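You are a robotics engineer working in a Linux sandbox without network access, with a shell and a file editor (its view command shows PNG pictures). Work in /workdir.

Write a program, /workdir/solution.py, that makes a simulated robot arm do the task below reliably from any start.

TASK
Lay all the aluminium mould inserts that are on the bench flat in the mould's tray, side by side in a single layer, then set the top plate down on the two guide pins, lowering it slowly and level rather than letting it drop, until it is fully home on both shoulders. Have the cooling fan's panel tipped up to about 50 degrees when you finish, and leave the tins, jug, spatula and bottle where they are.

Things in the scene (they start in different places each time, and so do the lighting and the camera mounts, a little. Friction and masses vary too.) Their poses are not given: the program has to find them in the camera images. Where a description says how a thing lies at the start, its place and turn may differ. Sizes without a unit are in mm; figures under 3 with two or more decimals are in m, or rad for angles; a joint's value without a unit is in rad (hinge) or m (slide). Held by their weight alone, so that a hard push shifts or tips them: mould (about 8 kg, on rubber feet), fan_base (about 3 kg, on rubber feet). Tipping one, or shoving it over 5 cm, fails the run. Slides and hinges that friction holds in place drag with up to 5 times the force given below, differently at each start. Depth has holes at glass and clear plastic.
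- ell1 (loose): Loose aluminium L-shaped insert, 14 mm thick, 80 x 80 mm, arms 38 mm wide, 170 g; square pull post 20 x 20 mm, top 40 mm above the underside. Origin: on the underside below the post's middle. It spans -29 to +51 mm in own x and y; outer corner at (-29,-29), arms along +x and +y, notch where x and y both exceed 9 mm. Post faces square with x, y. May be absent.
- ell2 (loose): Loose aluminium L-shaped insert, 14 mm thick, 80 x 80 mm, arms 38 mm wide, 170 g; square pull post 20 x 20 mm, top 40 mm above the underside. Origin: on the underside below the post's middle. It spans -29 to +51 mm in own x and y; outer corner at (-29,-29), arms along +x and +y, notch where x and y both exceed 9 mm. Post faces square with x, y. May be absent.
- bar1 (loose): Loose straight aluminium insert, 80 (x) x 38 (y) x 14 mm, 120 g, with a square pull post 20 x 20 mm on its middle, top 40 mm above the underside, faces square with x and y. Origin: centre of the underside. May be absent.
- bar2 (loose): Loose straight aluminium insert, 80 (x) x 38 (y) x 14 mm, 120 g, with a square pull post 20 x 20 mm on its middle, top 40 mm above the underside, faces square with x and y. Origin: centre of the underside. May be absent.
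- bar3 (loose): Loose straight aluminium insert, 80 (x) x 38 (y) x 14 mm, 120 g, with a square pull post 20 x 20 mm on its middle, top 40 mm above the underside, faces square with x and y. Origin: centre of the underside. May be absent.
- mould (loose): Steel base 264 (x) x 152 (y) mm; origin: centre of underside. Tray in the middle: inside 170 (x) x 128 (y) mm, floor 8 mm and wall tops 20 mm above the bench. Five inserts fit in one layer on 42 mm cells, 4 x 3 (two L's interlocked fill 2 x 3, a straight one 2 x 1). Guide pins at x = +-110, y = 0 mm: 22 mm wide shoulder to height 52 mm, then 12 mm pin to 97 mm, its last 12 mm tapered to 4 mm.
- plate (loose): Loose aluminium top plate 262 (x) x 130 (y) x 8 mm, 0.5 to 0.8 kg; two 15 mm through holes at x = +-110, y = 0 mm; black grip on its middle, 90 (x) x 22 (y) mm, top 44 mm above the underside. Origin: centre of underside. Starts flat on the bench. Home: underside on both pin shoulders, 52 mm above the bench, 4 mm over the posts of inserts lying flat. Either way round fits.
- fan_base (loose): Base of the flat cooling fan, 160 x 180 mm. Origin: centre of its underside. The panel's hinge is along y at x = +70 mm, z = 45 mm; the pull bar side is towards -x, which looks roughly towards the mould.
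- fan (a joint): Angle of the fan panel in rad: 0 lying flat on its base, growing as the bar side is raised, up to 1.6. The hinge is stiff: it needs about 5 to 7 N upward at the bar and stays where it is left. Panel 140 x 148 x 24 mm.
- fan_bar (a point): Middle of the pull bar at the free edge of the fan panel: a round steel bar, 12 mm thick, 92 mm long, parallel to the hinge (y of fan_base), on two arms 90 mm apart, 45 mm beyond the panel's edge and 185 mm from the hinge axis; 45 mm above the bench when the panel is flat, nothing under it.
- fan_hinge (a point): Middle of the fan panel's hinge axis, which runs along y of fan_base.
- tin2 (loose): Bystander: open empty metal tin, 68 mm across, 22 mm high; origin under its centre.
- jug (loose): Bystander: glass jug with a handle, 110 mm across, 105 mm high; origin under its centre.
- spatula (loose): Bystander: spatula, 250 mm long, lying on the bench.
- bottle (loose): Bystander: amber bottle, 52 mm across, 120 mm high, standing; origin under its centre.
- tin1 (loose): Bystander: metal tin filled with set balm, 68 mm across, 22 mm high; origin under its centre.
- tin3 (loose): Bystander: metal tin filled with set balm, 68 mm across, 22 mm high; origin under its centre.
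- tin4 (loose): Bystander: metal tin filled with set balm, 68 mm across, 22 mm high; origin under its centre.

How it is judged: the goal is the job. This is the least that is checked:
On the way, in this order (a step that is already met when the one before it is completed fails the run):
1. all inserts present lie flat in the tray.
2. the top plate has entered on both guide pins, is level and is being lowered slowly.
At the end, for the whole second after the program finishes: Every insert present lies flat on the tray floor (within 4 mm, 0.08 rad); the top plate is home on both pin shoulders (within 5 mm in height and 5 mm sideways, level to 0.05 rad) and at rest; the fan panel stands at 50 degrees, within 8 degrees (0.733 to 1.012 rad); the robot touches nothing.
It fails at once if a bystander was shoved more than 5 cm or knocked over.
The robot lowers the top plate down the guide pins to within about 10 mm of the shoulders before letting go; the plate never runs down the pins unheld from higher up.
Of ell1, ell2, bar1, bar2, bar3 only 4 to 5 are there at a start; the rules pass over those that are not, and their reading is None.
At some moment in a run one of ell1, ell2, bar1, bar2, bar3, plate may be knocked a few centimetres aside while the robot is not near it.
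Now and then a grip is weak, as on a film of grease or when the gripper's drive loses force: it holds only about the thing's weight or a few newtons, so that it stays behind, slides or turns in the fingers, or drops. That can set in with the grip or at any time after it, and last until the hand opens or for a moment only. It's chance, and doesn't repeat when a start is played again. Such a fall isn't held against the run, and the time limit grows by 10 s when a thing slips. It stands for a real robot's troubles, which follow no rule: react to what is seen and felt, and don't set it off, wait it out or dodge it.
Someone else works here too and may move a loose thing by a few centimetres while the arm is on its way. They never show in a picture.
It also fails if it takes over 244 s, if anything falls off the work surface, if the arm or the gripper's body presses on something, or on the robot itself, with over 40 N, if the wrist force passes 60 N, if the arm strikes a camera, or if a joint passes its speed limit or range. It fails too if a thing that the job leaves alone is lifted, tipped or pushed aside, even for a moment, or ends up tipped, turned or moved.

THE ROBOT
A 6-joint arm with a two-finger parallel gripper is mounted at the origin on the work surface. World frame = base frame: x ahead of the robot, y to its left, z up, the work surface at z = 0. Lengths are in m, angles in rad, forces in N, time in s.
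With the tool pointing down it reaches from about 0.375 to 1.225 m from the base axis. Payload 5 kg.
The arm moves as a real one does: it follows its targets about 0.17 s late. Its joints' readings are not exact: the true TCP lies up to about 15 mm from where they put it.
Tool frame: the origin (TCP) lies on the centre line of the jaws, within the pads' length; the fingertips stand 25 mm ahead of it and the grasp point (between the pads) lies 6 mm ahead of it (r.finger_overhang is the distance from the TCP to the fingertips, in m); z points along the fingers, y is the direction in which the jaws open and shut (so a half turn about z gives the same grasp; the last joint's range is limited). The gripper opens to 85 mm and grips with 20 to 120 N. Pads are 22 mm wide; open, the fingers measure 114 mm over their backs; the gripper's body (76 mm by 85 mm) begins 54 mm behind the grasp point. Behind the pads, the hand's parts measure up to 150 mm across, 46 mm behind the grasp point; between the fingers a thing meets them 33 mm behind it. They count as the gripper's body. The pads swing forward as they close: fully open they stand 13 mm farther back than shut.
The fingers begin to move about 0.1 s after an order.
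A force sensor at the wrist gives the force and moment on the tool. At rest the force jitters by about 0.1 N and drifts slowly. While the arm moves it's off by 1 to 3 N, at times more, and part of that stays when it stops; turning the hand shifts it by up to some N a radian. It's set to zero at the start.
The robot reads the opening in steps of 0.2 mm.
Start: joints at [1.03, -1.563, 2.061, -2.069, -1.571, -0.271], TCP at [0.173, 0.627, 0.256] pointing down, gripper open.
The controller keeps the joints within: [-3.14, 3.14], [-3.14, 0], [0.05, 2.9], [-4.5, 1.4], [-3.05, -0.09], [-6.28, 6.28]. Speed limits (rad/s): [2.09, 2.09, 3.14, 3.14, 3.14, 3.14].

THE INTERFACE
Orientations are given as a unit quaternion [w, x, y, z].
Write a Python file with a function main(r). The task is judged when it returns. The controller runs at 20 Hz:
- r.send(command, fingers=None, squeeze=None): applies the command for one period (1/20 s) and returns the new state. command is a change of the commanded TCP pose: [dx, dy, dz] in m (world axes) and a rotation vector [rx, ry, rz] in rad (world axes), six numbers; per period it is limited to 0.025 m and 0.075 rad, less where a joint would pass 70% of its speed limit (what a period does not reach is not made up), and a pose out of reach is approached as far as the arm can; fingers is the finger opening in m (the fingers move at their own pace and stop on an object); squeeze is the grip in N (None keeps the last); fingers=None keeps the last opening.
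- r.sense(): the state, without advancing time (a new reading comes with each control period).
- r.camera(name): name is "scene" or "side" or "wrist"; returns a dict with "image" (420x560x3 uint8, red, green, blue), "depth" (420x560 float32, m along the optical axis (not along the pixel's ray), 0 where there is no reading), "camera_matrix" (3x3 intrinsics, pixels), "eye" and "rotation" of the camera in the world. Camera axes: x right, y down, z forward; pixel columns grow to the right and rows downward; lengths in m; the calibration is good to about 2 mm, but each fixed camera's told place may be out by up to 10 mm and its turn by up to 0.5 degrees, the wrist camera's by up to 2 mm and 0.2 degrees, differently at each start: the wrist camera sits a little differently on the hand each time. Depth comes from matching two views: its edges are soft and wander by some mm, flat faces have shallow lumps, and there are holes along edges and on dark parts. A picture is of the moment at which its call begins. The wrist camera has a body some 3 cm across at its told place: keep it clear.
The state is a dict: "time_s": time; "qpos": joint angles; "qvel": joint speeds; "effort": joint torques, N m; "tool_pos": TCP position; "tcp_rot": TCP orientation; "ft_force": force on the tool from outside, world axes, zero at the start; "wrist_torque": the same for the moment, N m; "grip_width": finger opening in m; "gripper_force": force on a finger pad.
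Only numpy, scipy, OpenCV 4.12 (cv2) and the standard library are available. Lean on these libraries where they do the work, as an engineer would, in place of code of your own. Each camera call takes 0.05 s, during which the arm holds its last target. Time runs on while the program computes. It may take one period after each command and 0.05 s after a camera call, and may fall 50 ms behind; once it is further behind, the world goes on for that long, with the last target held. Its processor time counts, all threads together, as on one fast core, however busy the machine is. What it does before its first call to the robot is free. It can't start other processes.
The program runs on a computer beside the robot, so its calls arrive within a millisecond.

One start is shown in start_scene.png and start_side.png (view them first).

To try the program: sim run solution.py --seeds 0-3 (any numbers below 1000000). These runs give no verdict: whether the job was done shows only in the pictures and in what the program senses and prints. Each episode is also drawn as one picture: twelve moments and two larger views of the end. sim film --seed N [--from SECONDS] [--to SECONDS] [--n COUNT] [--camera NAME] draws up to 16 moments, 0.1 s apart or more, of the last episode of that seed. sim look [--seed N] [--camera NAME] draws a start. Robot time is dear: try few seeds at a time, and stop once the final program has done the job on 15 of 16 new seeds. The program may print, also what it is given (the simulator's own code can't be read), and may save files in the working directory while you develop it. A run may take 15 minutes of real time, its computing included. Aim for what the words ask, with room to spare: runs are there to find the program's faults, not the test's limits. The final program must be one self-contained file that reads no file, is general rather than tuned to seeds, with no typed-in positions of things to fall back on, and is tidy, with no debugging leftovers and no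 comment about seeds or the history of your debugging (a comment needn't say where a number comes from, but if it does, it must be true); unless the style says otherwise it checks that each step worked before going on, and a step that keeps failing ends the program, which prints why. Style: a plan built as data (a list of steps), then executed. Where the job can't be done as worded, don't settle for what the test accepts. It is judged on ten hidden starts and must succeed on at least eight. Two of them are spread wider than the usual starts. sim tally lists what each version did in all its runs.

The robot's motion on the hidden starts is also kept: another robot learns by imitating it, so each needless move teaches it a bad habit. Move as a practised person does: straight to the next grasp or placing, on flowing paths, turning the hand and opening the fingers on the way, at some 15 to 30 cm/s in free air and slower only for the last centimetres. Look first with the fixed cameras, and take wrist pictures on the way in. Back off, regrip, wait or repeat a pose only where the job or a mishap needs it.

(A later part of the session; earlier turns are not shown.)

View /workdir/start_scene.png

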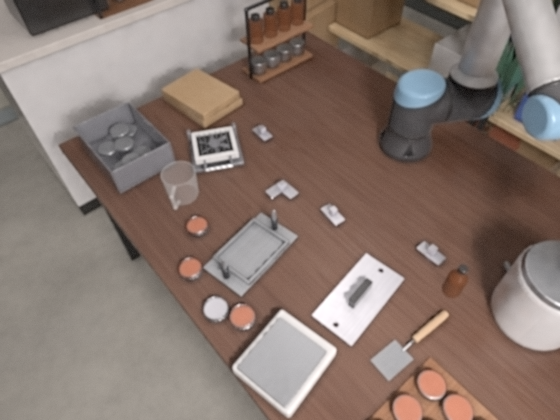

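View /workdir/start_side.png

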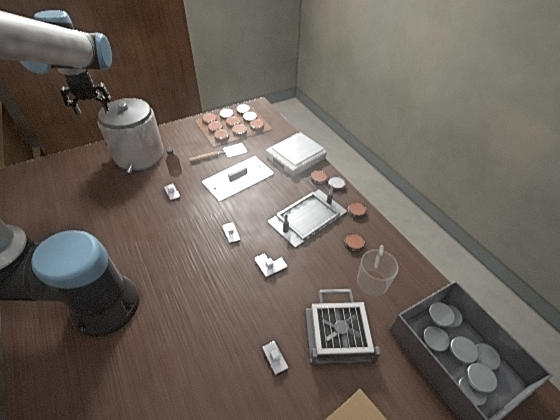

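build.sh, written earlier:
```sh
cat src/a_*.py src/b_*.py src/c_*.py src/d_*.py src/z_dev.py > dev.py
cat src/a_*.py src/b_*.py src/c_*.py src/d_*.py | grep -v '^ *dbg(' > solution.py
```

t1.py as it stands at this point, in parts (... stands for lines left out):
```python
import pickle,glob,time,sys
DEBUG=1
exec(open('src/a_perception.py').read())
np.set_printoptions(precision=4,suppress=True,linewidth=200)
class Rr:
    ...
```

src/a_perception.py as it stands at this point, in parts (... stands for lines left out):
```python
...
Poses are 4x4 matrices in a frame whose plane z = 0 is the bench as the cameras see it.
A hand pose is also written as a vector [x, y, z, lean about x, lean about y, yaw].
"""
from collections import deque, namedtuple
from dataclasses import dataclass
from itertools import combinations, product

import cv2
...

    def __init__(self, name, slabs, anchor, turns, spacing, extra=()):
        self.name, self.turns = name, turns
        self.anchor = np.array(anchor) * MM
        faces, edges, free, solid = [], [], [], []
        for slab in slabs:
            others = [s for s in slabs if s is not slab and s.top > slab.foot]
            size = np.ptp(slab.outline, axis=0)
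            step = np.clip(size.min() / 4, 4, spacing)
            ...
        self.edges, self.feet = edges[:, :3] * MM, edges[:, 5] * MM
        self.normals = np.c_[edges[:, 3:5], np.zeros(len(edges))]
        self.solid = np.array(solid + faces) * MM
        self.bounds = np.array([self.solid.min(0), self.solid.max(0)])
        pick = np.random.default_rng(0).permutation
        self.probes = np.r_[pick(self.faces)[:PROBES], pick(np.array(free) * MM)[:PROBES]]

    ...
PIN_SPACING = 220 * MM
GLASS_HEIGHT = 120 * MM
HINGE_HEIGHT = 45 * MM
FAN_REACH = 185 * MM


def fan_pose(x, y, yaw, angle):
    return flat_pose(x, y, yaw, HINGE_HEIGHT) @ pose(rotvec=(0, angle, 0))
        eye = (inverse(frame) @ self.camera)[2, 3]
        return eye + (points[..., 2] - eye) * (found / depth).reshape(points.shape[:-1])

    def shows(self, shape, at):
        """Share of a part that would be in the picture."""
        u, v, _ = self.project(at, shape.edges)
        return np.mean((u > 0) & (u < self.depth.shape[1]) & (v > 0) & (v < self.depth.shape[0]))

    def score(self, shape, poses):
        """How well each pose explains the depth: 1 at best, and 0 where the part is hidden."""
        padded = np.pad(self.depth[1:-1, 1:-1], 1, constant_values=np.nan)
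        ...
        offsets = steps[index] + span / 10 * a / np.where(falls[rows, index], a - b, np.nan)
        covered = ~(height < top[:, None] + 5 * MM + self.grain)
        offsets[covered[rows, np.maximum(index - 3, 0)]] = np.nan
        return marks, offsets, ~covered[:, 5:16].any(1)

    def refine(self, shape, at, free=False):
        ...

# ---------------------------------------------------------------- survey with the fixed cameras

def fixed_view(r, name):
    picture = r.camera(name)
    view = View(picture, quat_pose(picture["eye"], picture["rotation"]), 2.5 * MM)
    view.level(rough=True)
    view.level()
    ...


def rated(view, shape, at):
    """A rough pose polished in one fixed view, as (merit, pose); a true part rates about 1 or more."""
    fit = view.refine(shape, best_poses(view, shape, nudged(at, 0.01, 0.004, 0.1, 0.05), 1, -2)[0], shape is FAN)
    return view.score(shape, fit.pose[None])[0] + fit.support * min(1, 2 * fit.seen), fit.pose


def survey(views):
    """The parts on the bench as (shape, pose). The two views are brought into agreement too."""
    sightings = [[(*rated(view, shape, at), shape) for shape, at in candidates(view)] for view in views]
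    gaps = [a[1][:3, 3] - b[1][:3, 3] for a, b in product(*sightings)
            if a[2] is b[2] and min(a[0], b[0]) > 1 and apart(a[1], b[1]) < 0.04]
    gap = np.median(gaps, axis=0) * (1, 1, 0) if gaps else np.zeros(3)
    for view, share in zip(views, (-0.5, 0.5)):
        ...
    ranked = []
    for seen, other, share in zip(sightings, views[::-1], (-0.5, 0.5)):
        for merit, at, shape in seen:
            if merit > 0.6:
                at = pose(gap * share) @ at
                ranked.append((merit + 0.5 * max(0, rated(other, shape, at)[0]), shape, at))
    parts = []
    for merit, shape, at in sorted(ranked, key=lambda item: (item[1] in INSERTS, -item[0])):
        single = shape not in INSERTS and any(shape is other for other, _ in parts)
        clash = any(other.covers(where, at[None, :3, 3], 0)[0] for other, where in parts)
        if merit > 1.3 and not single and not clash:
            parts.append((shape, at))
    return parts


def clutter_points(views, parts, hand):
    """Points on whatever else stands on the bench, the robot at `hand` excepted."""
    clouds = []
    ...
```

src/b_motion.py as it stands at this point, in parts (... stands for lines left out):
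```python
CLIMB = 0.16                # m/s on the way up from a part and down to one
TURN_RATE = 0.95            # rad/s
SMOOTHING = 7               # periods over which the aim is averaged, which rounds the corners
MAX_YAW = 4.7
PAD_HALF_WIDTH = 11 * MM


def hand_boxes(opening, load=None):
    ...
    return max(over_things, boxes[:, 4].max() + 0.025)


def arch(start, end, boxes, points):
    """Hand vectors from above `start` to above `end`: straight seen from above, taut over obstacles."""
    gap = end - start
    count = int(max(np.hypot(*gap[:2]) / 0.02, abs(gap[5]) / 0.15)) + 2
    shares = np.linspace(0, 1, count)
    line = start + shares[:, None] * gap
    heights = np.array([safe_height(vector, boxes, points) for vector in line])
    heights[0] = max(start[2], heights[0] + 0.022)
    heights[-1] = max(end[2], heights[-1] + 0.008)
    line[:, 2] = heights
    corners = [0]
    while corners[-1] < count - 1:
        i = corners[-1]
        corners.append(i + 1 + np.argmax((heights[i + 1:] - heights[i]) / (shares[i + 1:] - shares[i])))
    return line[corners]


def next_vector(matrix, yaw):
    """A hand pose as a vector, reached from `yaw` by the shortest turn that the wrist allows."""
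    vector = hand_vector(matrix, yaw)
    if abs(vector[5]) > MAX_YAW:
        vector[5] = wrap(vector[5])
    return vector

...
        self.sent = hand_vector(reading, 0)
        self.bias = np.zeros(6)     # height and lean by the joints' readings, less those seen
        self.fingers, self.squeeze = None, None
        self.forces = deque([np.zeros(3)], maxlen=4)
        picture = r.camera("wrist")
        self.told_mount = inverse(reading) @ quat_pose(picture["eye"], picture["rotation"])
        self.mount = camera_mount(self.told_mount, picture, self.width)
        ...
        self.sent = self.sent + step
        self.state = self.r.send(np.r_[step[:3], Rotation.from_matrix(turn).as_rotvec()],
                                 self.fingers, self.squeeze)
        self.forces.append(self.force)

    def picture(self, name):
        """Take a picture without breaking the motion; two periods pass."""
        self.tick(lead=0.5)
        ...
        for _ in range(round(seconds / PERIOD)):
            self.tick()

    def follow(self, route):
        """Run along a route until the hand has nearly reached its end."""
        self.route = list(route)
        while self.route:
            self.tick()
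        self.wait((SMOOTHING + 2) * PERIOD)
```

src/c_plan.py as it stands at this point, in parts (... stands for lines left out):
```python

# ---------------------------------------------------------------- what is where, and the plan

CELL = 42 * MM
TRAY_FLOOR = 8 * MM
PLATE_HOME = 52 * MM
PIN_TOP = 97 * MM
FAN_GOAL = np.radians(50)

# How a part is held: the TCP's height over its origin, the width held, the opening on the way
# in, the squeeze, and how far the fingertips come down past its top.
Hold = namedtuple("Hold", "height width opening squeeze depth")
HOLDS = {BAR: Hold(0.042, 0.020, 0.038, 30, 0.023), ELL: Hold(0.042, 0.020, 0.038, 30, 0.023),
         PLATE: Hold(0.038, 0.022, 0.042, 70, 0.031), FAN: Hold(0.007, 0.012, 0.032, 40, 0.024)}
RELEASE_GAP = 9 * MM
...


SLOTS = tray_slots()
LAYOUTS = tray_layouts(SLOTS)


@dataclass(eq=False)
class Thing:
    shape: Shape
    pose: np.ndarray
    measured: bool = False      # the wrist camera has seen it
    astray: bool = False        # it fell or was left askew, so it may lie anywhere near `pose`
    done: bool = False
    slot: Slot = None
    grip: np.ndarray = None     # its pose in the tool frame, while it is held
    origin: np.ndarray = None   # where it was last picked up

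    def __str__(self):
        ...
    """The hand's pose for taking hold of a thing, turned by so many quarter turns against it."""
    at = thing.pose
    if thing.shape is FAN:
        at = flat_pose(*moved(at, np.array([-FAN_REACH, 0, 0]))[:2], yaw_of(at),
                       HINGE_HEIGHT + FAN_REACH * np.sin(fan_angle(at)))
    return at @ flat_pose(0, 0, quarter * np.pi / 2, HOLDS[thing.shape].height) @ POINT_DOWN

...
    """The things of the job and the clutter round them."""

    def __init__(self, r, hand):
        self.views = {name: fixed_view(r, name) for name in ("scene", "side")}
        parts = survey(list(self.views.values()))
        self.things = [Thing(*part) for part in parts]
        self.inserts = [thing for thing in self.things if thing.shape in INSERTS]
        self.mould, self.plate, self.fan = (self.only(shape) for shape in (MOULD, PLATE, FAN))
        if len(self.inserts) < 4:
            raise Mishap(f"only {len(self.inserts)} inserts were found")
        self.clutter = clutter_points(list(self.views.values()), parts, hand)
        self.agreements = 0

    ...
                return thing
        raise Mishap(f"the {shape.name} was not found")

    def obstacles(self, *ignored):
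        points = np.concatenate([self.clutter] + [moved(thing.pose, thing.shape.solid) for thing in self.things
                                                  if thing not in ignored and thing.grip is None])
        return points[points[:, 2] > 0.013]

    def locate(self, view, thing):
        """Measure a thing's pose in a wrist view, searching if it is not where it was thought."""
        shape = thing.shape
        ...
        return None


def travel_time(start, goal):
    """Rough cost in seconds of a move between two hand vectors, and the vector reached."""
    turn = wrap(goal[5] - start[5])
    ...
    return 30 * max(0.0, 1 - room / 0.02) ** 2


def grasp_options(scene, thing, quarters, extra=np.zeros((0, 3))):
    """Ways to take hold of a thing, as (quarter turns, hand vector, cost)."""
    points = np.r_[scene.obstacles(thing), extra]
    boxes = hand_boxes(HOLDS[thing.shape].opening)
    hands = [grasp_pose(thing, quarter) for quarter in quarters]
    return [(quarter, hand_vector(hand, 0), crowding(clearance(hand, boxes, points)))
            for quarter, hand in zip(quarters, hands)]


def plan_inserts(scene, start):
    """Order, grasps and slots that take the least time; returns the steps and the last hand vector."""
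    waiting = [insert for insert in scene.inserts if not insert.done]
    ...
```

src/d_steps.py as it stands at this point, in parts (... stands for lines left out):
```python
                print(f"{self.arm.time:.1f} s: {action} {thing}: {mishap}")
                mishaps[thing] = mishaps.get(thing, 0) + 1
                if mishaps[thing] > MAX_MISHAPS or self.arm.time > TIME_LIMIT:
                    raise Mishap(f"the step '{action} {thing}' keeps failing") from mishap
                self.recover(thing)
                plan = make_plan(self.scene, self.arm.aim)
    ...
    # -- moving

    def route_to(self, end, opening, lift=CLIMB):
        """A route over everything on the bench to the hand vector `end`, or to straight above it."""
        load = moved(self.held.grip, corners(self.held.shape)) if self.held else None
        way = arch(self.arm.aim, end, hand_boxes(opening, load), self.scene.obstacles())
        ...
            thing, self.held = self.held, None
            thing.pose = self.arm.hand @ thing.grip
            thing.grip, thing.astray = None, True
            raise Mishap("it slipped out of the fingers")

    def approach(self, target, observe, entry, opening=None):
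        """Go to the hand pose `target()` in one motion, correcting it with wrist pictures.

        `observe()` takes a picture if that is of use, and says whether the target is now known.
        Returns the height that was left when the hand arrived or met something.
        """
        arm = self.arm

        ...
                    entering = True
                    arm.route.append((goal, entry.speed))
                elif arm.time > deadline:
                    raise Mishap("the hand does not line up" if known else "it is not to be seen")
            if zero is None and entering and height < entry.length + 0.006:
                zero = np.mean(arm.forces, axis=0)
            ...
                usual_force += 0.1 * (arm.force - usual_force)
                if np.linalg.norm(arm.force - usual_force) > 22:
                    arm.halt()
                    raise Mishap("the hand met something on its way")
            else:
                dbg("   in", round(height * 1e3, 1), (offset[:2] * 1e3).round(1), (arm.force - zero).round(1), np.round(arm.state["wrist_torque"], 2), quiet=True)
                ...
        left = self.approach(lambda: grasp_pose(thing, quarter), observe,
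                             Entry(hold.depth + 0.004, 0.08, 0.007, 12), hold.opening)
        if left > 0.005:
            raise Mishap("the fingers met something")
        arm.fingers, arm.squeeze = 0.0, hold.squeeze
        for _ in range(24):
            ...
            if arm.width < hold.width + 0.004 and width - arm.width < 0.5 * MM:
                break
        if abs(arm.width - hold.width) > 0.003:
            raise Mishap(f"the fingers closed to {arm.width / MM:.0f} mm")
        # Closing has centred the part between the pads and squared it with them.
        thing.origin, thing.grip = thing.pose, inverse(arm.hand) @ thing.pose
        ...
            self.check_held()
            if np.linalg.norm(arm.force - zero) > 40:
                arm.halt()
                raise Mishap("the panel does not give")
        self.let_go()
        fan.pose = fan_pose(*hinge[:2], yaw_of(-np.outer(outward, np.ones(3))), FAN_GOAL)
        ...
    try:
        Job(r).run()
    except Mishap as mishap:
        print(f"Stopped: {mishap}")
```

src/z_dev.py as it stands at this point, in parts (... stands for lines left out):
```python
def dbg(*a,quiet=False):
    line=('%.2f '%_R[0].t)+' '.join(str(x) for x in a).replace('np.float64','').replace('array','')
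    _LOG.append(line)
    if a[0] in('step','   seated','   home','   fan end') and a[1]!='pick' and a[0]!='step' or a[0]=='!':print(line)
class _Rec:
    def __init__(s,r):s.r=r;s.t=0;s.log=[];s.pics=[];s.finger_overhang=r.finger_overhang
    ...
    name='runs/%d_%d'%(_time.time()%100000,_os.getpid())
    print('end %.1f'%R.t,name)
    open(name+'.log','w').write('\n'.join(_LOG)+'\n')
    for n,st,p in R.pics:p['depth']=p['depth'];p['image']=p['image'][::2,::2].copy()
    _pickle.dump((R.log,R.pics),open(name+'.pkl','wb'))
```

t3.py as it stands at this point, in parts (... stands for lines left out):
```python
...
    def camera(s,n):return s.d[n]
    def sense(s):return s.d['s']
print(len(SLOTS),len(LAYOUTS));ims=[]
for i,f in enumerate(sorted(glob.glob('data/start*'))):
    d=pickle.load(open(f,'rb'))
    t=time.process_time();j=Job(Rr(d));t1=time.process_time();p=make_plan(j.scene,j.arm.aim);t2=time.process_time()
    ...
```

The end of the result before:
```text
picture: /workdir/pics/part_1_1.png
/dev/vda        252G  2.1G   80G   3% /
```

```bash
cd /workdir; rm runs/*.pkl; python3 - <<'E'
def sub(f,*pairs):
    s=open(f).read()
    for a,b in zip(pairs[::2],pairs[1::2]):
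        assert s.count(a)==1,(f,a,s.count(a));s=s.replace(a,b)
    open(f,'w').write(s)
sub('src/a_perception.py',
"        return marks, offsets, ~covered[:, 5:16].any(1)",
"        abuts = (over[:, 5:] > 0).all(1)\n        return marks, offsets, ~covered[:, 5:16].any(1) & ~abuts",
"        self.anchor = np.array(anchor) * MM\n",
"""        self.anchor = np.array(anchor) * MM
        self.corners = np.pad(slabs[0].outline, ((0, 0), (0, 1))) * MM      # of its underside
        self.outline = np.pad(along(slabs[0].outline, 2)[0], ((0, 0), (0, 1))) * MM
""",
"        self.bounds = np.array([self.solid.min(0), self.solid.max(0)])\n","",
'''    def shows(self, shape, at):
        """Share of a part that would be in the picture."""
        u, v, _ = self.project(at, shape.edges)
        return np.mean((u > 0) & (u < self.depth.shape[1]) & (v > 0) & (v < self.depth.shape[0]))

''','',
'''as (merit, pose); a true part rates about 1 or more."""''','''as (merit, pose); a true part rates over 1.

    The merit is None if the place is hidden in this view.
    """''',
'''    fit = view.refine(shape, best_poses(view, shape, nudged(at, 0.01, 0.004, 0.1, 0.05), 1, -2)[0], shape is FAN)
    return view.score(shape, fit.pose[None])[0] + fit.support * min(1, 2 * fit.seen), fit.pose''',
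'''    if np.mean(view.heights(at, shape.faces) < shape.faces[:, 2] + 0.035) < 0.5:
        return None, at
    nearby = nudged(at, 0.01, 0.004, 0.1, 0.05)
    fit = view.refine(shape, nearby[view.score(shape, nearby).argmax()], free=shape is FAN)
    return view.score(shape, fit.pose[None])[0] + fit.support * min(1, 2 * fit.seen), fit.pose''',
'''    sightings = [[(*rated(view, shape, at), shape) for shape, at in candidates(view)] for view in views]
''','''    sightings = [[(*rated(view, shape, at), shape) for shape, at in candidates(view)] for view in views]
    sightings = [[sighting for sighting in seen if (sighting[0] or 0) > 0.6] for seen in sightings]
''',
'''            if merit > 0.6:
                at = pose(gap * share) @ at
                ranked.append((merit + 0.5 * max(0, rated(other, shape, at)[0]), shape, at))
''','''            at = pose(gap * share) @ at
            second = rated(other, shape, at)[0]
            ranked.append((merit + 0.5 * (merit if second is None else second), shape, at))
''',
"        if merit > 1.3 and not single","        dbg('merit', shape.name, round(merit, 2), at[:2, 3].round(3)) if not single and not clash else 0\n        if merit > (1.35 if shape in INSERTS else 1.0) and not single",
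)
s=open('src/b_motion.py').read()
a=s.index('def arch(');b=s.index('def next_vector')
s=s[:a]+'''def arch(start, end, boxes, points):
    """Hand vectors from above `start` to above `end`, on a path drawn taut over the obstacles."""
    gap = end - start
    count = int(max(np.hypot(*gap[:2]) / 0.02, abs(gap[5]) / 0.15)) + 2
    shares = np.linspace(0, 1, count)
    line = start + shares[:, None] * gap
    # Bow the line outwards if it would pass too near the arm's base.
    radius, bow = np.hypot(line[:, 0], line[:, 1]), np.sin(np.pi * shares)
    lack = min(MIN_RADIUS, radius[0], radius[-1]) - radius
    line[:, :2] *= (1 + bow * np.max(lack[1:-1] / bow[1:-1], initial=0) / radius)[:, None]
    heights = np.array([safe_height(vector, boxes, points) for vector in line])
    heights[0] = max(start[2], heights[0] + 0.022)
    heights[-1] = max(end[2], heights[-1] + 0.008)
    corners = [0]
    while corners[-1] < count - 1:
        i = corners[-1]
        corners.append(i + 1 + np.argmax((heights[i + 1:] - heights[i]) / (shares[i + 1:] - shares[i])))
    line[:, 2] = np.interp(shares, shares[corners], heights[corners])
    return line


'''+s[b:]
s=s.replace("MAX_YAW = 4.7\n","MAX_YAW = 4.7\nMIN_RADIUS = 0.40           # from the base's axis\n")
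s=s.replace('''    def follow(self, route):
        """Run along a route until the hand has nearly reached its end."""
        self.route = list(route)
        while self.route:
            self.tick()
        self.wait((SMOOTHING + 2) * PERIOD)
''','''    @property
    def arrived(self):
        return not self.route and np.linalg.norm((self.trail[-1] - self.bias - self.vector)[:3]) < 0.003
''')
open('src/b_motion.py','w').write(s)

s=open('src/c_plan.py').read()
a=s.index('    def locate(');b=s.index('def travel_time')
s=s[:a]+'''    def guesses(self, view, thing):
        """Shapes and poses to try for a thing, the likeliest first; each search runs only if needed."""
        yield thing.shape, thing.pose
        if thing is self.fan:
            for turn in (-0.08, 0.08, -0.16, 0.16, -0.3):
                yield FAN, thing.pose @ pose(rotvec=(0, turn, 0))
        shapes = [thing.shape]
        if thing in self.inserts and not thing.measured:
            shapes += [shape for shape in INSERTS if shape is not thing.shape]
        for shape in shapes:
            turn, step = (np.pi / shape.turns, 0.2) if shape in INSERTS else (0.48, 0.06)
            for at in best_poses(view, shape, nudged(thing.pose, 0.066, 0.006, turn, step), 6, 0.1, 0.01):
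                yield shape, at
        if thing.astray and thing.shape in (*INSERTS, PLATE):
            for at in best_poses(view, thing.shape, tilted_poses(view, thing.shape, thing.pose[:3, 3], 0.25),
                                 20, 0.1, 0.008):
                yield thing.shape, at

    def locate(self, view, thing):
        """A thing's fit in a wrist view, or None."""
        for shape, guess in self.guesses(view, thing):
            fit = view.refine(shape, guess, free=True)
            taken = any(other is not thing and other.shape is shape and other.grip is None and not other.astray
                        and np.linalg.norm((other.pose - fit.pose)[:3, 3]) < 0.025 for other in self.inserts)
            if trusted(fit) and not taken:
                return fit._replace(pose=nearest_turn(shape, fit.pose, thing.pose))
        return None

    def update(self, thing, at):
        """Take over a pose measured by the wrist camera."""
        x, y, z = at[:3, 3]
        if thing is self.fan:
            bar = moved(at, FAN_BAR)
            at = fan_pose(0, 0, yaw_of(at), np.arcsin(np.clip((bar[2] - HINGE_HEIGHT) / FAN_REACH, -1, 1)))
            at = pose((bar - moved(at, FAN_BAR)) * (1, 1, 0)) @ at
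        elif thing is self.mould or tilt_of(at) < 0.025:
            at = flat_pose(x, y, yaw_of(at), 0 if thing is self.mould else z)
        if not thing.measured and apart(at, thing.pose) < 0.025:
            # The fixed cameras' map is off by about as much for everything else.
            self.agreements += 1
            shift = (at - thing.pose)[:3, 3] * (1, 1, 0) / self.agreements
            self.clutter = self.clutter + shift
            for other in self.things:
                if not other.measured:
                    other.pose = pose(shift) @ other.pose
        if thing is self.mould:
            for other in self.things:
                if other.done and other is not self.fan:
                    other.pose = at @ inverse(thing.pose) @ other.pose
        thing.pose, thing.measured, thing.astray = at, True, False
        if thing in self.inserts:
            thing.done = self.in_tray(thing) and self.claim_cells(thing)

    def in_tray(self, insert):
        """Whether an insert lies flat on the tray's floor."""
        underside = moved(inverse(self.mould.pose) @ insert.pose, insert.shape.corners) - TRAY_FLOOR * UP
        return bool(np.all(np.abs(underside) < (*(TRAY_SIZE / 2 + 2 * MM), 3 * MM)))

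    def offset(self, insert, slot):
        """How far an insert is from lying exactly in a slot."""
        at = inverse(self.mould.pose) @ insert.pose
        return np.abs(moved(at, slot.shape.corners) - moved(slot.pose, slot.shape.corners)).max()

    def claim_cells(self, insert):
        """Give an insert in the tray the nearest slot that leaves room for all the others."""
        used = {other.slot.cells for other in self.inserts if other.done and other is not insert}
        insert.slot = min((slot for slot in SLOTS if slot.shape is insert.shape and slot.cells in vacancies(used)),
                          key=lambda slot: self.offset(insert, slot), default=None)
        return insert.slot is not None

    def free_space(self, inserts):
        """Map of the distance to the tray's walls and these inserts, in the mould's frame."""
        image = np.zeros(np.round(2 * MAP_ORIGIN[::-1] / MAP_CELL).astype(int), np.uint8)
        outlines = [moved(inverse(self.mould.pose) @ insert.pose, insert.shape.corners) for insert in inserts]
        cv2.fillPoly(image, [map_cells(rectangle(*TRAY_SIZE))], 1)
        for outline in outlines:
            cv2.fillPoly(image, [map_cells(outline)], 0)
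        return cv2.distanceTransform(image, cv2.DIST_L2, 3) * MAP_CELL

    def room_left(self):
        return self.free_space([insert for insert in self.inserts if insert.done])


def map_cells(points):
    return np.round((points[..., :2] + MAP_ORIGIN) / MAP_CELL).astype(np.int32)


def roomiest(slot, space):
    """The gap all round an insert in a slot and its pose there, eased aside from close neighbours."""
    offsets = np.array(list(product(np.arange(-3, 3.5, 0.5), repeat=2))) * MM
    cells = map_cells(moved(slot.pose, slot.shape.outline)[:, :2] + offsets[:, None])
    gaps = space[cells[..., 1], cells[..., 0]].min(1)
    best = np.argmax(np.minimum(gaps, 2.2 * MM) - 0.1 * np.abs(offsets).sum(1))
    return gaps[best], pose((*offsets[best], 0)) @ slot.pose


'''+s[b:]
a=s.index('def plan_inserts')
s=s[:a]+'''def plan_inserts(scene, start, fan_in_way):
    """Order, grasps and slots that take least time, as (cost, last hand vector, steps), or None."""
    waiting = [insert for insert in scene.inserts if not insert.done]
    held = [insert for insert in waiting if insert.grip is not None]
    absent = () if fan_in_way else (scene.fan,)
    grasps = {insert: grasp_options(scene.obstacles(insert, *absent), insert, range(4)) for insert in waiting}
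    for insert in held:
        quarter = round(yaw_of(inverse(insert.grip)) / (np.pi / 2)) % 4
        grasps[insert] = [(quarter, start, 0.0)]
    tall = scene.obstacles(*scene.inserts, *absent)
    tall = tall[(tall[:, 2] > 0.03) & (np.linalg.norm(tall[:, :2] - scene.mould.pose[:2, 3], axis=1) < 0.2)]
    boxes = hand_boxes(HOLDS[BAR].width + RELEASE_GAP)
    space = scene.room_left()
    strays = {insert: scene.free_space([insert]) for insert in waiting
              if insert not in held and apart(insert.pose, scene.mould.pose) < 0.15}
    placings = []
    for slot in SLOTS:
        if roomiest(slot, space)[0] > LEAST_GAP:
            hands = [grasp_pose(Thing(slot.shape, scene.mould.pose @ slot.pose), quarter) for quarter in range(4)]
            # A straight insert held across its length has the fingers between its neighbours' posts.
            costs = [crowding(clearance(hand, boxes, tall)) + 8 * (slot.shape is BAR and quarter % 2 == 0)
                     for quarter, hand in enumerate(hands)]
            blockers = {insert for insert, gaps in strays.items() if roomiest(slot, gaps)[0] < 2 * MM}
            placings.append((slot, [hand_vector(hand, 0) for hand in hands], costs, blockers))
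    # Only what an insert costs beyond the least counts, so that awkward ones are not put off.
    least = {insert: min(cost for *_, cost in grasps[insert]) + 2 * apart(insert.pose, scene.mould.pose) / CRUISE
             for insert in waiting}
    beam = [(sum(least.values()), start, [], frozenset(i.slot.cells for i in scene.inserts if i.done))]
    for _ in waiting:
        longer = []
        for cost, vector, steps, used in beam:
            vacant, taken = vacancies(used), {step.thing for step in steps}
            for insert in [i for i in held if i not in taken] or [i for i in waiting if i not in taken]:
                options = []
                for quarter, grasp, grasp_cost in grasps[insert]:
                    fetch, holding = travel_time(vector, grasp)
                    pick = [] if insert in held else [Step("pick", insert, quarter)]
                    for slot, hands, costs, blockers in placings:
                        if slot.shape is insert.shape and slot.cells in vacant and blockers <= taken | {insert}:
                            carry, end = travel_time(holding, hands[quarter])
                            options.append((cost + fetch + grasp_cost + carry + costs[quarter] - least[insert], end,
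                                            steps + pick + [Step("seat", insert, slot)], used | {slot.cells}))
                longer += sorted(options, key=lambda option: option[0])[:8]
        beam = sorted(longer, key=lambda option: option[0])[:16]
    return beam[0][:3] if beam else None


def plan_plate(scene, start):
    """As (cost, last hand vector, steps)."""
    plate = scene.plate
    if plate.done:
        return 0, start, []
    quarter, grasp, cost = easiest(grasp_options(scene.obstacles(plate), plate, (0, 2)), start)
    home = nearest_turn(PLATE, scene.mould.pose @ pose(PLATE_HOME * UP), plate.pose)
    carry, end = travel_time(grasp, hand_vector(grasp_pose(Thing(PLATE, home), quarter), 0))
    return cost + carry, end, [Step("pick", plate, quarter), Step("lower", plate, None)]


def plan_fan(scene, start, plate_in_way):
    """As (cost, last hand vector, steps)."""
    fan = scene.fan
    if fan.done:
        return 0, start, []
    points = scene.obstacles(fan)
    if plate_in_way:
        points = np.r_[points, moved(scene.mould.pose @ pose(PLATE_HOME * UP), PLATE.solid)]
    quarter, grasp, cost = easiest(grasp_options(points, fan, (1, 3)), start)
    return cost, grasp, [Step("pick", fan, quarter), Step("tip", fan, None)]


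def make_plan(scene, start):
    """The steps that are left to do, for a hand that is at the vector `start`."""
    held = next((thing for thing in scene.things if thing.grip is not None), None)
    inserts = plan_inserts(scene, start, True)
    while inserts is None:
        # Inserts that were knocked about in the tray are in the way: the worst is laid again.
        shifted = [i for i in scene.inserts if i.done and scene.offset(i, i.slot) > 1.5 * MM]
        if shifted:
            max(shifted, key=lambda insert: scene.offset(insert, insert.slot)).done = False
        elif held:
            return [Step("park", held, None)]
        else:
            raise Mishap("the inserts that were found do not fit the tray")
        inserts = plan_inserts(scene, start, True)

    def chain(*planners):
        total, vector, steps = 0, start, []
        for planner in planners:
            cost, vector, more = planner(vector)
            total, steps = total + cost, steps + more
        return total, steps

    # The fan comes last, unless its bar is too close to the plate's place or to an insert.
    plate, fan = partial(plan_plate, scene), partial(plan_fan, scene, plate_in_way=False)
    plans = [chain(lambda _: inserts, plate, partial(plan_fan, scene, plate_in_way=True)),
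             chain(lambda _: inserts, fan, plate)]
    if not held and not scene.fan.done:
        plans.append(chain(fan, lambda vector: plan_inserts(scene, vector, False) or (np.inf, vector, []), plate))
    _, steps = min(((cost + 3 * rank, steps) for rank, (cost, steps) in enumerate(plans)), key=lambda plan: plan[0])
    return steps + [Step("withdraw", None, None)]
'''
open('src/c_plan.py','w').write(s)
sub('src/c_plan.py',
'''def grasp_options(scene, thing, quarters, extra=np.zeros((0, 3))):
    """Ways to take hold of a thing, as (quarter turns, hand vector, cost)."""
    points = np.r_[scene.obstacles(thing), extra]
''','''def grasp_options(points, thing, quarters):
    """Ways to take hold of a thing among obstacle points, as (quarter turns, hand vector, cost)."""
''',
"def plan_inserts(",'''def easiest(options, start):
    """Of the ways to take hold, the cheapest from `start`, with the cost of getting there."""
    trips = [(quarter, *travel_time(start, grasp), cost) for quarter, grasp, cost in options]
    return min(((quarter, end, seconds + cost) for quarter, seconds, end, cost in trips), key=lambda way: way[2])


def plan_inserts(''',
"LAYOUTS = tray_layouts(SLOTS)\n",'''LAYOUTS = tray_layouts(SLOTS)


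def vacancies(used):
    """The cell sets that can still be filled when these are taken."""
    return set().union(*(layout - used for layout in LAYOUTS if used <= layout))
''',
"CELL = 42 * MM\n","""CELL = 42 * MM
TRAY_SIZE = np.array([170, 128]) * MM
MAP_CELL, MAP_ORIGIN = 0.25 * MM, TRAY_SIZE / 2 + 4 * MM
LEAST_GAP = 0.9 * MM        # round an insert that is to be lowered into the tray
""",
"        at = flat_pose(*moved(at, np.array([-FAN_REACH, 0, 0]))[:2], yaw_of(at),\n                       HINGE_HEIGHT + FAN_REACH * np.sin(fan_angle(at)))",
"        at = pose(moved(at, FAN_BAR), (0, 0, yaw_of(at)))",
"    origin: np.ndarray = None   # where it was last picked up","    spot: np.ndarray = None     # where it was first picked up, a free place on the bench",
"BAR: Hold(0.042, 0.020, 0.038, 30, 0.023), ELL: Hold(0.042, 0.020, 0.038, 30, 0.023)","BAR: Hold(0.042, 0.020, 0.038, 28, 0.023), ELL: Hold(0.042, 0.020, 0.038, 28, 0.023)",
)
sub('src/a_perception.py',"FAN_REACH = 185 * MM\n","FAN_REACH = 185 * MM\nFAN_BAR = np.array([-FAN_REACH, 0, 0])\n","from itertools","from functools import partial\nfrom itertools")
E
cat > src/d_steps.py <<'E'


# ---------------------------------------------------------------- the steps

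LOOK_INTERVAL = 0.24        # s between wrist pictures on the way in
HOVER = 0.07                # height over a goal from which the hand comes straight down
MAX_LEAN = 0.2              # of the hand, to make up for a part that has turned in the fingers
BUMP_FORCE = 22             # N; a sudden force in free air that stops the hand
MAX_MISHAPS = 6             # for any one thing
TIME_LIMIT = 225

# The last stretch to a goal: its length, the speed on it, how well the hand must be lined up
# before it, the force that stops it, and how near the goal the hand counts as arrived.
Entry = namedtuple("Entry", "length speed slack force near")
SEATING = Entry(0.022, 0.04, 0.004, 6, 0.8 * MM)
ON_PINS = Entry(PIN_TOP - PLATE_HOME + 0.007, 0.022, 0.004, 12, 0.8 * MM)
ON_BENCH = Entry(0.025, 0.03, 0.008, 9, 0.8 * MM)


class Job:
    """Carries out plans. A step's action names one of the methods at the end of this class."""

    def __init__(self, r):
        self.arm = Arm(r)
        self.scene = Scene(r, self.arm.hand)
        self.held = None
        self.mishaps = Counter()

    def run(self):
        plan = []
        while True:
            if not plan or self.outdated(plan):
                plan = make_plan(self.scene, self.arm.aim)
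            action, thing, how = plan.pop(0)
            dbg("step", action, thing, how if action == "pick" else "")
            try:
                getattr(self, action)(thing, how)
            except Mishap as mishap:
                print(f"{self.arm.time:.1f} s, {action} {thing}: {mishap}")
                self.mishaps[thing] += 1
                if self.mishaps[thing] > MAX_MISHAPS or self.arm.time > TIME_LIMIT:
                    raise Mishap(f"the step '{action} {thing}' keeps failing") from mishap
                self.recover(thing)
                plan = []
            if action == "withdraw":
                return

    def outdated(self, plan):
        """Whether inserts have shifted in the tray, so that the plan no longer holds."""
        if self.held:
            return False
        slots = {step.thing: step.how for step in plan if step.action == "seat"}
        space = self.scene.room_left()
        vacant = vacancies({insert.slot.cells for insert in self.scene.inserts if insert.done})
        return (set(slots) != {insert for insert in self.scene.inserts if not insert.done}
                or any(slot.cells not in vacant or roomiest(slot, space)[0] <= LEAST_GAP for slot in slots.values()))

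    # -- recovering

    def recover(self, thing):
        """After a mishap: let go of what is badly held, and find out where things now lie."""
        arm, scene = self.arm, self.scene
        arm.route = []
        if self.held is scene.fan:
            self.let_go()
        elif self.held and (self.held is scene.plate or self.held.astray or self.mishaps[thing] % 3 == 0):
            try:
                self.park(self.held, None)
            except Mishap as mishap:
                print(f"{arm.time:.1f} s, park {thing}: {mishap}")
                if self.held:
                    raise
        if not self.held:
            arm.fingers = HOLDS[thing.shape].opening
            arm.wait(0.3)
        for stray in [other for other in scene.things if other.astray and other is not self.held]:
            if stray.astray:
                self.find(stray)

    def find(self, thing):
        """Look for a thing from here, then from higher up, then with the fixed cameras."""
        scene = self.scene
        for height, ahead in ((None, 0), (0.17, 0.04), (0.3, 0.0), (0.2, None)):
            if ahead is None:
                if not scene.look_again(self.arm, thing):
                    break
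                ahead = 0.04
            if height:
                yaw = self.arm.aim[5]
                centre = moved(thing.pose, FAN.anchor if thing is scene.fan else np.zeros(3))
                self.go(np.r_[centre[:2] - ahead * np.array([np.cos(yaw), np.sin(yaw)]), height, 0, 0, yaw])
            view = self.arm.look()
            self.review_tray(view)
            fit = scene.locate(view, thing)
            dbg("!", "find", thing, height, None if fit is None else ((fit.pose[:3, 3] * 1e3).round(1), round(tilt_of(fit.pose), 2), np.round(fit[2:4], 2)))
            if fit:
                thing.shape = fit.shape
                scene.update(thing, fit.pose)
                return
        if thing.measured or thing not in scene.inserts or len(scene.inserts) <= 4:
            raise Mishap(f"the {thing} is not to be found the right way up")
        scene.inserts.remove(thing)
        scene.things.remove(thing)

    def review_tray(self, view):
        """Measure the mould and the inserts in it; returns those that were seen."""
        scene, seen = self.scene, set()
        fit = scene.locate(view, scene.mould) if self.in_sight(scene.mould) > 0.15 else None
        dbg("   mould", None if fit is None else ((fit.pose[:3, 3] * 1e3).round(1), round(yaw_of(fit.pose), 4), (self.arm.vector[:3] * 1e3).round()))
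        if fit is None:
            return seen
        # Past the plate the camera sees only a strip of the mould, good for telling a shift.
        if self.held is not scene.plate or apart(fit.pose, scene.mould.pose) > 0.004:
            scene.update(scene.mould, fit.pose)
        seen.add(scene.mould)
        for insert in [insert for insert in scene.inserts if insert.done]:
            fit = view.refine(insert.shape, insert.pose, free=True)
            dbg("      in tray", insert, np.round(fit[2:4], 2), round(fit.loose * 1e3, 2), round(scene.offset(Thing(insert.shape, fit.pose), insert.slot) * 1e3, 1))
            if not trusted(fit):
                fit = scene.locate(view, insert) if fit.seen > 0.25 and fit.support < 0.6 else None
            if fit:
                scene.update(insert, fit.pose)
                seen.add(insert)
        return seen

    # -- moving

    def route_to(self, end, opening):
        """A route over everything on the bench to the hand vector `end`, or to straight above it."""
        load = moved(self.held.grip, self.held.shape.corners) if self.held else None
        way = arch(self.arm.aim, end, hand_boxes(opening, load), self.scene.obstacles())
        lift = CLIMB / 2 if self.held and apart(self.arm.hand, self.scene.mould.pose) < 0.1 else CLIMB
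        return [(way[0], lift)] + [(vector, CRUISE) for vector in way[1:]]

    def go(self, end):
        self.arm.route = self.route_to(end, self.arm.width)
        while not self.arm.arrived:
            self.arm.tick()
            self.check_bump()

    def check_bump(self):
        if np.linalg.norm(self.arm.force - self.arm.usual_force) > BUMP_FORCE:
            self.arm.halt()
            raise Mishap("the hand met something on its way")

    def check_held(self):
        if self.held and self.arm.width < HOLDS[self.held.shape].width - 0.005:
            thing = self.held
            self.forget_grip()
            thing.astray = True
            raise Mishap("it slipped out of the fingers")

    def approach(self, target, observe, entry, opening=None):
        """Go to the hand pose `target()` in one motion, correcting it with wrist pictures.

        `observe()` takes a picture if that is of use, and says whether the target is now known.
        Returns whether the hand got there without meeting anything on the last stretch.
        """
        arm = self.arm

        def above(height):
            return goal + np.r_[-hand_pose(goal)[:3, 2] * height, 0, 0, 0]

        def lay_route():
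            arm.route = self.route_to(above(HOVER), opening or arm.width) + [(above(entry.length), CLIMB)]

        goal = next_vector(target(), arm.aim[5])
        lay_route()
        known, entering, zero = False, False, None
        next_look, deadline = arm.time + LOOK_INTERVAL, np.inf
        clear_height = min(arm.route[0][0][2] - 0.03, arm.vector[2] + 0.03)
        while True:
            if zero is None and arm.time >= next_look:
                next_look = arm.time + LOOK_INTERVAL
                known = observe()
                change = hand_vector(target(), goal[5]) - goal
                if np.hypot(*change[:2]) > (0.004 if entering else 0.015) or np.abs(change[2:]).max() > 0.15:
                    goal, entering = next_vector(target(), arm.aim[5]), False
                    lay_route()
                else:
                    goal = goal + change
                    legs = len(arm.route) - 1 - entering
                    arm.aim = arm.aim + change * (legs <= 0)
                    arm.route = [(vector + change * min(1, (i + 1) / max(legs, 1)), speed)
                                 for i, (vector, speed) in enumerate(arm.route)]
            else:
                arm.tick()
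            self.check_held()
            if opening and arm.vector[2] > clear_height:
                arm.fingers = opening
            offset = (inverse(hand_pose(goal)) @ arm.hand)[:3, 3]
            aside, height = np.hypot(*offset[:2]), -offset[2]
            if not entering and len(arm.route) <= 1:
                deadline = min(deadline, arm.time + 3)
                if known and aside < entry.slack:
                    entering, deadline = True, arm.time + 3 + entry.length / entry.speed
                    arm.route.append((goal, entry.speed))
                elif arm.time > deadline:
                    raise Mishap("the hand does not line up" if known else "the camera does not find it")
            if zero is None and entering and height < entry.length + 0.006:
                zero = np.mean(arm.forces, axis=0)
            if zero is None:
                self.check_bump()
            elif height < entry.near:
                return True
            elif np.linalg.norm(arm.force - zero) > entry.force or arm.time > deadline:
                dbg("!", "contact", round(height * 1e3, 1), (arm.force - zero).round(1))
                arm.halt()
                return False

    def in_sight(self, thing):
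        """Share of a thing that lies within the wrist camera's field."""
        x, y, z = moved(inverse(self.arm.hand @ self.arm.mount) @ thing.pose, thing.shape.edges).T
        return np.mean((np.abs(x) < 0.66 * z) & (np.abs(y) < 0.5 * z))

    def measure_grip(self, view):
        """Update how the held thing sits in the fingers; returns whether it was seen."""
        thing, hand = self.held, view.camera @ inverse(self.arm.mount)

        def guesses():
            yield hand @ thing.grip
            slips = [hand @ pose((x, 0, 0.015 + z), (0, turn, 0)) @ pose(-0.015 * UP) @ thing.grip
                     for x, z, turn in product((-0.008, 0, 0.008), np.arange(-0.004, 0.03, 0.004), np.arange(-1, 1, 0.07))]
            yield from np.array(slips)[np.argsort(-view.score(thing.shape, np.array(slips)))[:4]]

        for guess in guesses():
            fit = view.refine(thing.shape, guess, free=True)
            g = inverse(hand) @ fit.pose
            dbg("   grip", np.round(fit[2:4], 2), round(fit.loose * 1e3, 2), (g[:3, 3] * 1e3).round(1), g[:2, 2].round(3), round(yaw_of(g), 3), round(self.arm.state["gripper_force"]), round(self.arm.width * 1e3, 1))
            if trusted(fit._replace(loose=fit.loose / 2)):
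                thing.grip = inverse(hand) @ fit.pose
                return True
        return False

    def forget_grip(self):
        thing, self.held = self.held, None
        if thing is not self.scene.fan:
            thing.pose = self.arm.hand @ thing.grip
        thing.grip = None

    def let_go(self):
        arm, width = self.arm, self.arm.width
        arm.fingers = width + RELEASE_GAP
        for _ in range(20):
            arm.tick()
            if arm.width > width + RELEASE_GAP / 4:
                return self.forget_grip()
        raise Mishap("the fingers do not open")

    def set_down(self, place, entry):
        """Bring the held thing to the pose `place()` in the mould's frame and let go of it there."""
        arm, scene, thing = self.arm, self.scene, self.held
        mould = scene.mould
        seen = set()

        def observe():
            if self.in_sight(mould) < 0.15:
                arm.tick()
                return False
            view = arm.look()
            self.check_held()
            grip_seen = self.measure_grip(view)
            if tilt_of(POINT_DOWN @ thing.grip) > MAX_LEAN:
                thing.astray = True
                raise Mishap("it has turned in the fingers")
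            now = self.review_tray(view)
            seen.update(now)
            return grip_seen and (thing is scene.plate or mould in now and apart(arm.hand, mould.pose) < 0.12)

        try:
            arrived = self.approach(lambda: mould.pose @ place() @ inverse(thing.grip), observe, entry)
            dbg("!", "unconfirmed", [str(i) for i in scene.inserts + [mould] if (i.done or i is mould) and i not in seen]) if any((i.done or i is mould) and i not in seen for i in scene.inserts + [mould]) else 0
            if not arrived:
                self.measure_grip(arm.look())
                left = (arm.hand @ thing.grip)[2, 3] - place()[2, 3]
                if left > 2.5 * MM:
                    for other in scene.things:
                        other.astray |= other is mould or other.done and other is not scene.fan
                    raise Mishap(f"it is held up {left / MM:.0f} mm above its place")
        finally:
            pass
        self.let_go()
        self.confirm(thing)

    def confirm(self, thing):
        """Measure a thing that has just been let go."""
        fit = self.scene.locate(self.arm.look(), thing)
        if fit is None:
            thing.astray = True
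            raise Mishap("it is not where it was let go")
        dbg("   confirm", np.round(fit[2:4], 2), round(fit.loose * 1e3, 2), (fit.pose[:3, 3] * 1e3).round(1), round(tilt_of(fit.pose), 3))
        self.scene.update(thing, fit.pose)

    # -- the actions that a plan names

    def pick(self, thing, quarter):
        arm, scene, hold = self.arm, self.scene, HOLDS[thing.shape]
        boxes = hand_boxes(hold.opening)

        def observe():
            if self.in_sight(thing) < 0.3:
                arm.tick()
                return False
            fit = scene.locate(arm.look(), thing)
            dbg("   seen", None if fit is None else ((fit.pose[:3, 3] * 1e3).round(1), round(yaw_of(fit.pose), 3), round(tilt_of(fit.pose), 3)), (arm.vector[:3] * 1e3).round())
            if fit is None:
                return False
            expected, thing.shape = Thing(thing.shape, thing.pose), fit.shape
            scene.update(thing, fit.pose)
            thing.done = False
            if thing.shape is not expected.shape:
                raise Mishap("it was taken for another kind")
            before, after = (clearance(grasp_pose(item, quarter), boxes, scene.obstacles(thing))
                             for item in (expected, thing))
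            if apart(expected.pose, thing.pose) > 0.015 and after < min(before, 0.008):
                raise Mishap("it has been moved to where this grasp has no room")
            return apart(arm.hand, grasp_pose(thing, quarter)) < 0.06

        try:
            if not self.approach(lambda: grasp_pose(thing, quarter), observe,
                                 Entry(hold.depth + 0.005, 0.07, 0.007, 10, 0.006), hold.opening):
                raise Mishap("the fingers met something")
            arm.fingers, arm.squeeze = 0.0, hold.squeeze
            for _ in range(24):
                width = arm.width
                arm.tick()
                if arm.width < hold.width + 0.004 and width - arm.width < 0.5 * MM:
                    break
            if abs(arm.width - hold.width) > 0.003:
                raise Mishap(f"the fingers closed to {arm.width / MM:.0f} mm")
        except Mishap:
            thing.astray = True
            raise
        thing.spot = thing.pose if thing.spot is None else thing.spot
        thing.grip, self.held = inverse(arm.hand) @ thing.pose, thing

    def seat(self, insert, slot):
        def place():
            others = [other for other in self.scene.inserts if other is not insert]
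            gap, at = roomiest(slot, self.scene.free_space(others))
            if gap <= LEAST_GAP:
                raise Mishap("another insert has been knocked into its place")
            return at

        self.set_down(place, SEATING)
        dbg("!", "seated", insert, insert.done and round(self.scene.offset(insert, insert.slot) * 1e3, 1)) if not insert.done or self.scene.offset(insert, insert.slot) > 1.2e-3 else 0
        if not insert.done:
            raise Mishap("it does not lie flat in the tray")

    def lower(self, plate, _):
        mould = self.scene.mould
        home = inverse(mould.pose) @ nearest_turn(PLATE, mould.pose @ pose(PLATE_HOME * UP), plate.pose)
        self.set_down(lambda: home, ON_PINS)
        error = inverse(mould.pose @ home) @ plate.pose
        dbg("!", "home", (error[:3, 3] * 1e3).round(1), round(tilt_of(error), 3))
        plate.done = np.abs(error[:3, 3]).max() < 0.0035 and tilt_of(error) < 0.03
        if not plate.done:
            raise Mishap("it is not home on the shoulders")

    def park(self, thing, _):
        """Put the held thing back on the bench with the hand upright, to grip it afresh."""
        def target():
            hand = hand_pose(hand_vector(nearest_turn(thing.shape, thing.spot, start) @ inverse(thing.grip), 0)
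                             * (1, 1, 1, 0, 0, 1))
            return pose(-moved(hand @ thing.grip, thing.shape.corners)[:, 2].min() * UP) @ hand

        def observe():
            self.measure_grip(self.arm.look())
            return True

        start = self.arm.hand @ thing.grip
        self.approach(target, observe, ON_BENCH)
        self.let_go()
        thing.astray = False

    def tip(self, fan, _):
        """Swing the held bar about the hinge, with the hand upright."""
        arm, panel = self.arm, fan.pose
        start, base, zero = fan_angle(panel), arm.aim, arm.usual_force.copy()
        turns = np.linspace(0, FAN_GOAL - start, 24)
        panels = [panel @ pose(rotvec=(0, turn, 0)) for turn in turns]
        # As it turns, the round bar rolls along the pads towards the fingertips.
        way = np.array([base[:3] + moved(at, FAN_BAR) - moved(panel, FAN_BAR) + BAR_RADIUS * turn * UP
                        for at, turn in zip(panels, turns)])
        arm.route = [(np.r_[point, base[3:]], 0.11) for point in way]
        while not arm.arrived:
            arm.tick()
            fan.pose = panels[np.linalg.norm(way - arm.vector[:3], axis=1).argmin()]
            dbg("   fan", (arm.vector[:3] * 1e3).round(1), (arm.force - zero).round(1), round(arm.width * 1e3, 1), quiet=True)
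            self.check_held()
            if np.linalg.norm(arm.force - zero) > 42:
                arm.halt()
                fan.astray = True
                raise Mishap("the panel does not give")
        self.let_go()
        self.confirm(fan)
        dbg("!", "fan", round(np.degrees(start), 1), round(np.degrees(fan_angle(fan.pose)), 1), ((fan.pose - panel)[:2, 3] * 1e3).round(1), "force", round(max(np.linalg.norm(s["ft_force"] - zero) for *_, s in arm.r.log[-40:-22]), 1))
        fan.done = abs(fan_angle(fan.pose) - FAN_GOAL) < np.radians(4.5)
        if not fan.done:
            raise Mishap(f"it stands at {np.degrees(fan_angle(fan.pose)):.0f} degrees")

    def withdraw(self, *_):
        self.arm.route = [(self.arm.aim + np.r_[0.06 * UP, 0, 0, 0], CLIMB)]
        self.arm.wait(0.9)


def main(r):
    try:
        Job(r).run()
    except Mishap as mishap:
        print(f"Stopped: {mishap}")
E
python3 - <<'E'
def sub(f,*pairs):
    s=open(f).read()
    for a,b in zip(pairs[::2],pairs[1::2]):
        assert s.count(a)==1,(f,a,s.count(a));s=s.replace(a,b)
    open(f,'w').write(s)
import os;os.chdir('/workdir')
sub('src/a_perception.py',"import deque, namedtuple","import Counter, deque, namedtuple","FAN_REACH = 185 * MM\n","FAN_REACH = 185 * MM\nBAR_RADIUS = 6 * MM\n",
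'''def fixed_view(r, name):
    picture = r.camera(name)
''','''def fixed_view(picture):
''')
sub('src/b_motion.py',"        self.forces = deque([np.zeros(3)], maxlen=4)\n","        self.forces = deque([self.force], maxlen=4)\n        self.usual_force = self.force       # follows the sensor's slow changes\n",
"        self.forces.append(self.force)\n","        self.forces.append(self.force)\n        self.usual_force += 0.1 * (self.force - self.usual_force)\n")
sub('src/c_plan.py','''        self.views = {name: fixed_view(r, name) for name in ("scene", "side")}
        parts = survey(list(self.views.values()))
''','''        views = [fixed_view(picture) for picture in [r.camera(name) for name in FIXED_CAMERAS]]
        parts = survey(views)
''',"list(self.views.values()), parts","views, parts",
"FAN_GOAL = ",'FIXED_CAMERAS = ("scene", "side")\nFAN_GOAL = ',
"    def obstacles(self",'''    def look_again(self, arm, thing):
        """Seek a lost thing with the fixed cameras; returns whether something like it was found."""
        for shape, at in survey([fixed_view(arm.picture(name)) for name in FIXED_CAMERAS]):
            if shape is thing.shape and all(other is thing or apart(other.pose, at) > 0.035 for other in self.things):
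                thing.pose = at
                return True
        return False

    def obstacles(self''')
sub('src/d_steps.py','''        try:
            arrived = self.approach(lambda: mould''','''        if True:
            arrived = self.approach(lambda: mould''','''        finally:
            pass
''','')
sub('src/z_dev.py',"    if a[0] in('step','   seated','   home','   fan end') and a[1]!='pick' and a[0]!='step' or a[0]=='!':print(line)","    if a[0]=='!':print(line)",
'''    for n,st,p in R.pics:p['depth']=p['depth'];p['image']=p['image'][::2,::2].copy()
    _pickle.dump((R.log,R.pics),open(name+'.pkl','wb'))''','''    for n,st,p in R.pics:p['image']=p['image'][::2,::2].copy()
    _pickle.dump(R.log,open(name+'.pkl','wb'))
    for k in range(0,len(R.pics),50):_pickle.dump(R.pics[k:k+50],open(name+'.p%02d'%(k//50),'wb'))''',
"_LOG=[];","np.set_printoptions(suppress=True)\n_LOG=[];")
E
sh build.sh; cat > t3.py <<'E'
import pickle,glob,time,sys
import dev
from dev import *
np.set_printoptions(precision=3,suppress=True,linewidth=200)
class Rr:
    t=0
    def __init__(s,d):s.d=d
    def camera(s,n):return s.d[n]
    def sense(s):return s.d['s']
ims=[]
for i,f in enumerate(sorted(glob.glob('data/start*'))):
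    d=pickle.load(open(f,'rb'));dev._R[0]=Rr(d);dev._LOG.clear()
    try:
        t=time.process_time();j=Job(Rr(d));t1=time.process_time();p=make_plan(j.scene,j.arm.aim);t2=time.process_time()
    except Mishap as e:print(i,'FAIL',e,dev._LOG);continue
    print(i,np.diff([t,t1,t2]).round(2),' '.join('%s%d:%d'%(str(s.thing)[0],s.how,1e3*clearance(grasp_pose(s.thing,s.how),hand_boxes(HOLDS[s.thing.shape].opening),j.scene.obstacles(s.thing))) for s in p if s.action=='pick'),'|',' '.join(l.split()[2][0]+l.split('[')[0].split()[-1] for l in dev._LOG if 'merit' in l))
E
OMP_NUM_THREADS=1 python3 t3.py
```

```text
0 [1.09 0.22] s1:22 s1:46 L2:41 L1:35 s0:70 p2:54 f3:62 | p2.37 f2.25 m2.08 s2.41 L2.19 s2.16 L2.05 s1.93 s0.96
1 [0.99 0.23] f1:22 L3:42 s3:59 s3:70 L3:78 s2:14 p2:76 | p2.41 f2.0 m1.59 s2.1 s2.05 L1.99 L1.98 s1.69 s0.87 s0.78 s0.73
2 [1.06 0.21] s3:22 L3:31 s3:35 L3:46 s1:47 p2:67 f3:85 | p2.47 f2.14 m1.74 s2.18 s2.14 L2.1 L2.06 s1.94 s0.84
3 [0.99 0.22] L1:58 s3:43 s1:46 L2:33 s2:61 p0:67 f1:98 | p2.48 f2.21 m1.8 L2.26 s2.24 s2.1 s2.06 L1.9 s1.07 s0.88
4 [1.1  0.19] L3:46 s1:40 s1:38 s1:77 p2:43 f3:56 | p2.41 f2.23 m1.94 s2.28 L2.06 s2.03 s1.86 s0.91 s0.84 s0.8 s0.79 s0.76
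5 [0.99 0.21] s1:61 L1:85 s1:32 L0:45 s0:29 p0:55 f3:33 | p2.18 f2.12 m1.88 s2.33 L2.05 L1.97 s1.91 s1.89 s0.9 s0.87 L0.86
6 [1.1  0.22] s1:39 s1:54 s1:19 L0:33 L2:80 p0:74 f1:38 | f2.25 p2.22 m1.84 L2.09 L2.05 s1.94 s1.88 s1.73 L0.97 s0.81 s0.75
7 [0.99 0.21] f1:14 s3:32 s1:0 L0:46 L3:46 s2:57 p2:76 | p2.35 f2.26 m1.9 s2.12 L2.08 L2.05 s1.91 s1.78 L1.21 s0.94 s0.82
8 [0.9  0.18] s3:21 s3:33 s3:87 L2:52 f3:6 p0:78 | p2.26 f2.11 m1.9 L2.1 s1.91 s1.86 s1.83 s0.85
9 [0.95 0.22] s3:61 L1:60 L3:50 s1:12 s1:11 p0:78 f3:73 | p2.28 f2.14 m1.87 L2.43 s2.19 L2.13 s2.08 s1.81 s1.0 s0.94
10 [1.11 0.2 ] L3:22 s3:57 s3:42 s0:43 p2:75 f3:80 | f2.35 p2.21 m1.69 s2.28 L2.19 s1.87 s1.85 s0.99
11 [1.04 0.22] s3:22 s1:22 s1:86 L0:63 L3:49 p2:84 f1:54 | f2.32 p2.26 m1.81 s2.33 s2.15 L2.09 s2.07 L1.99 s0.91
```

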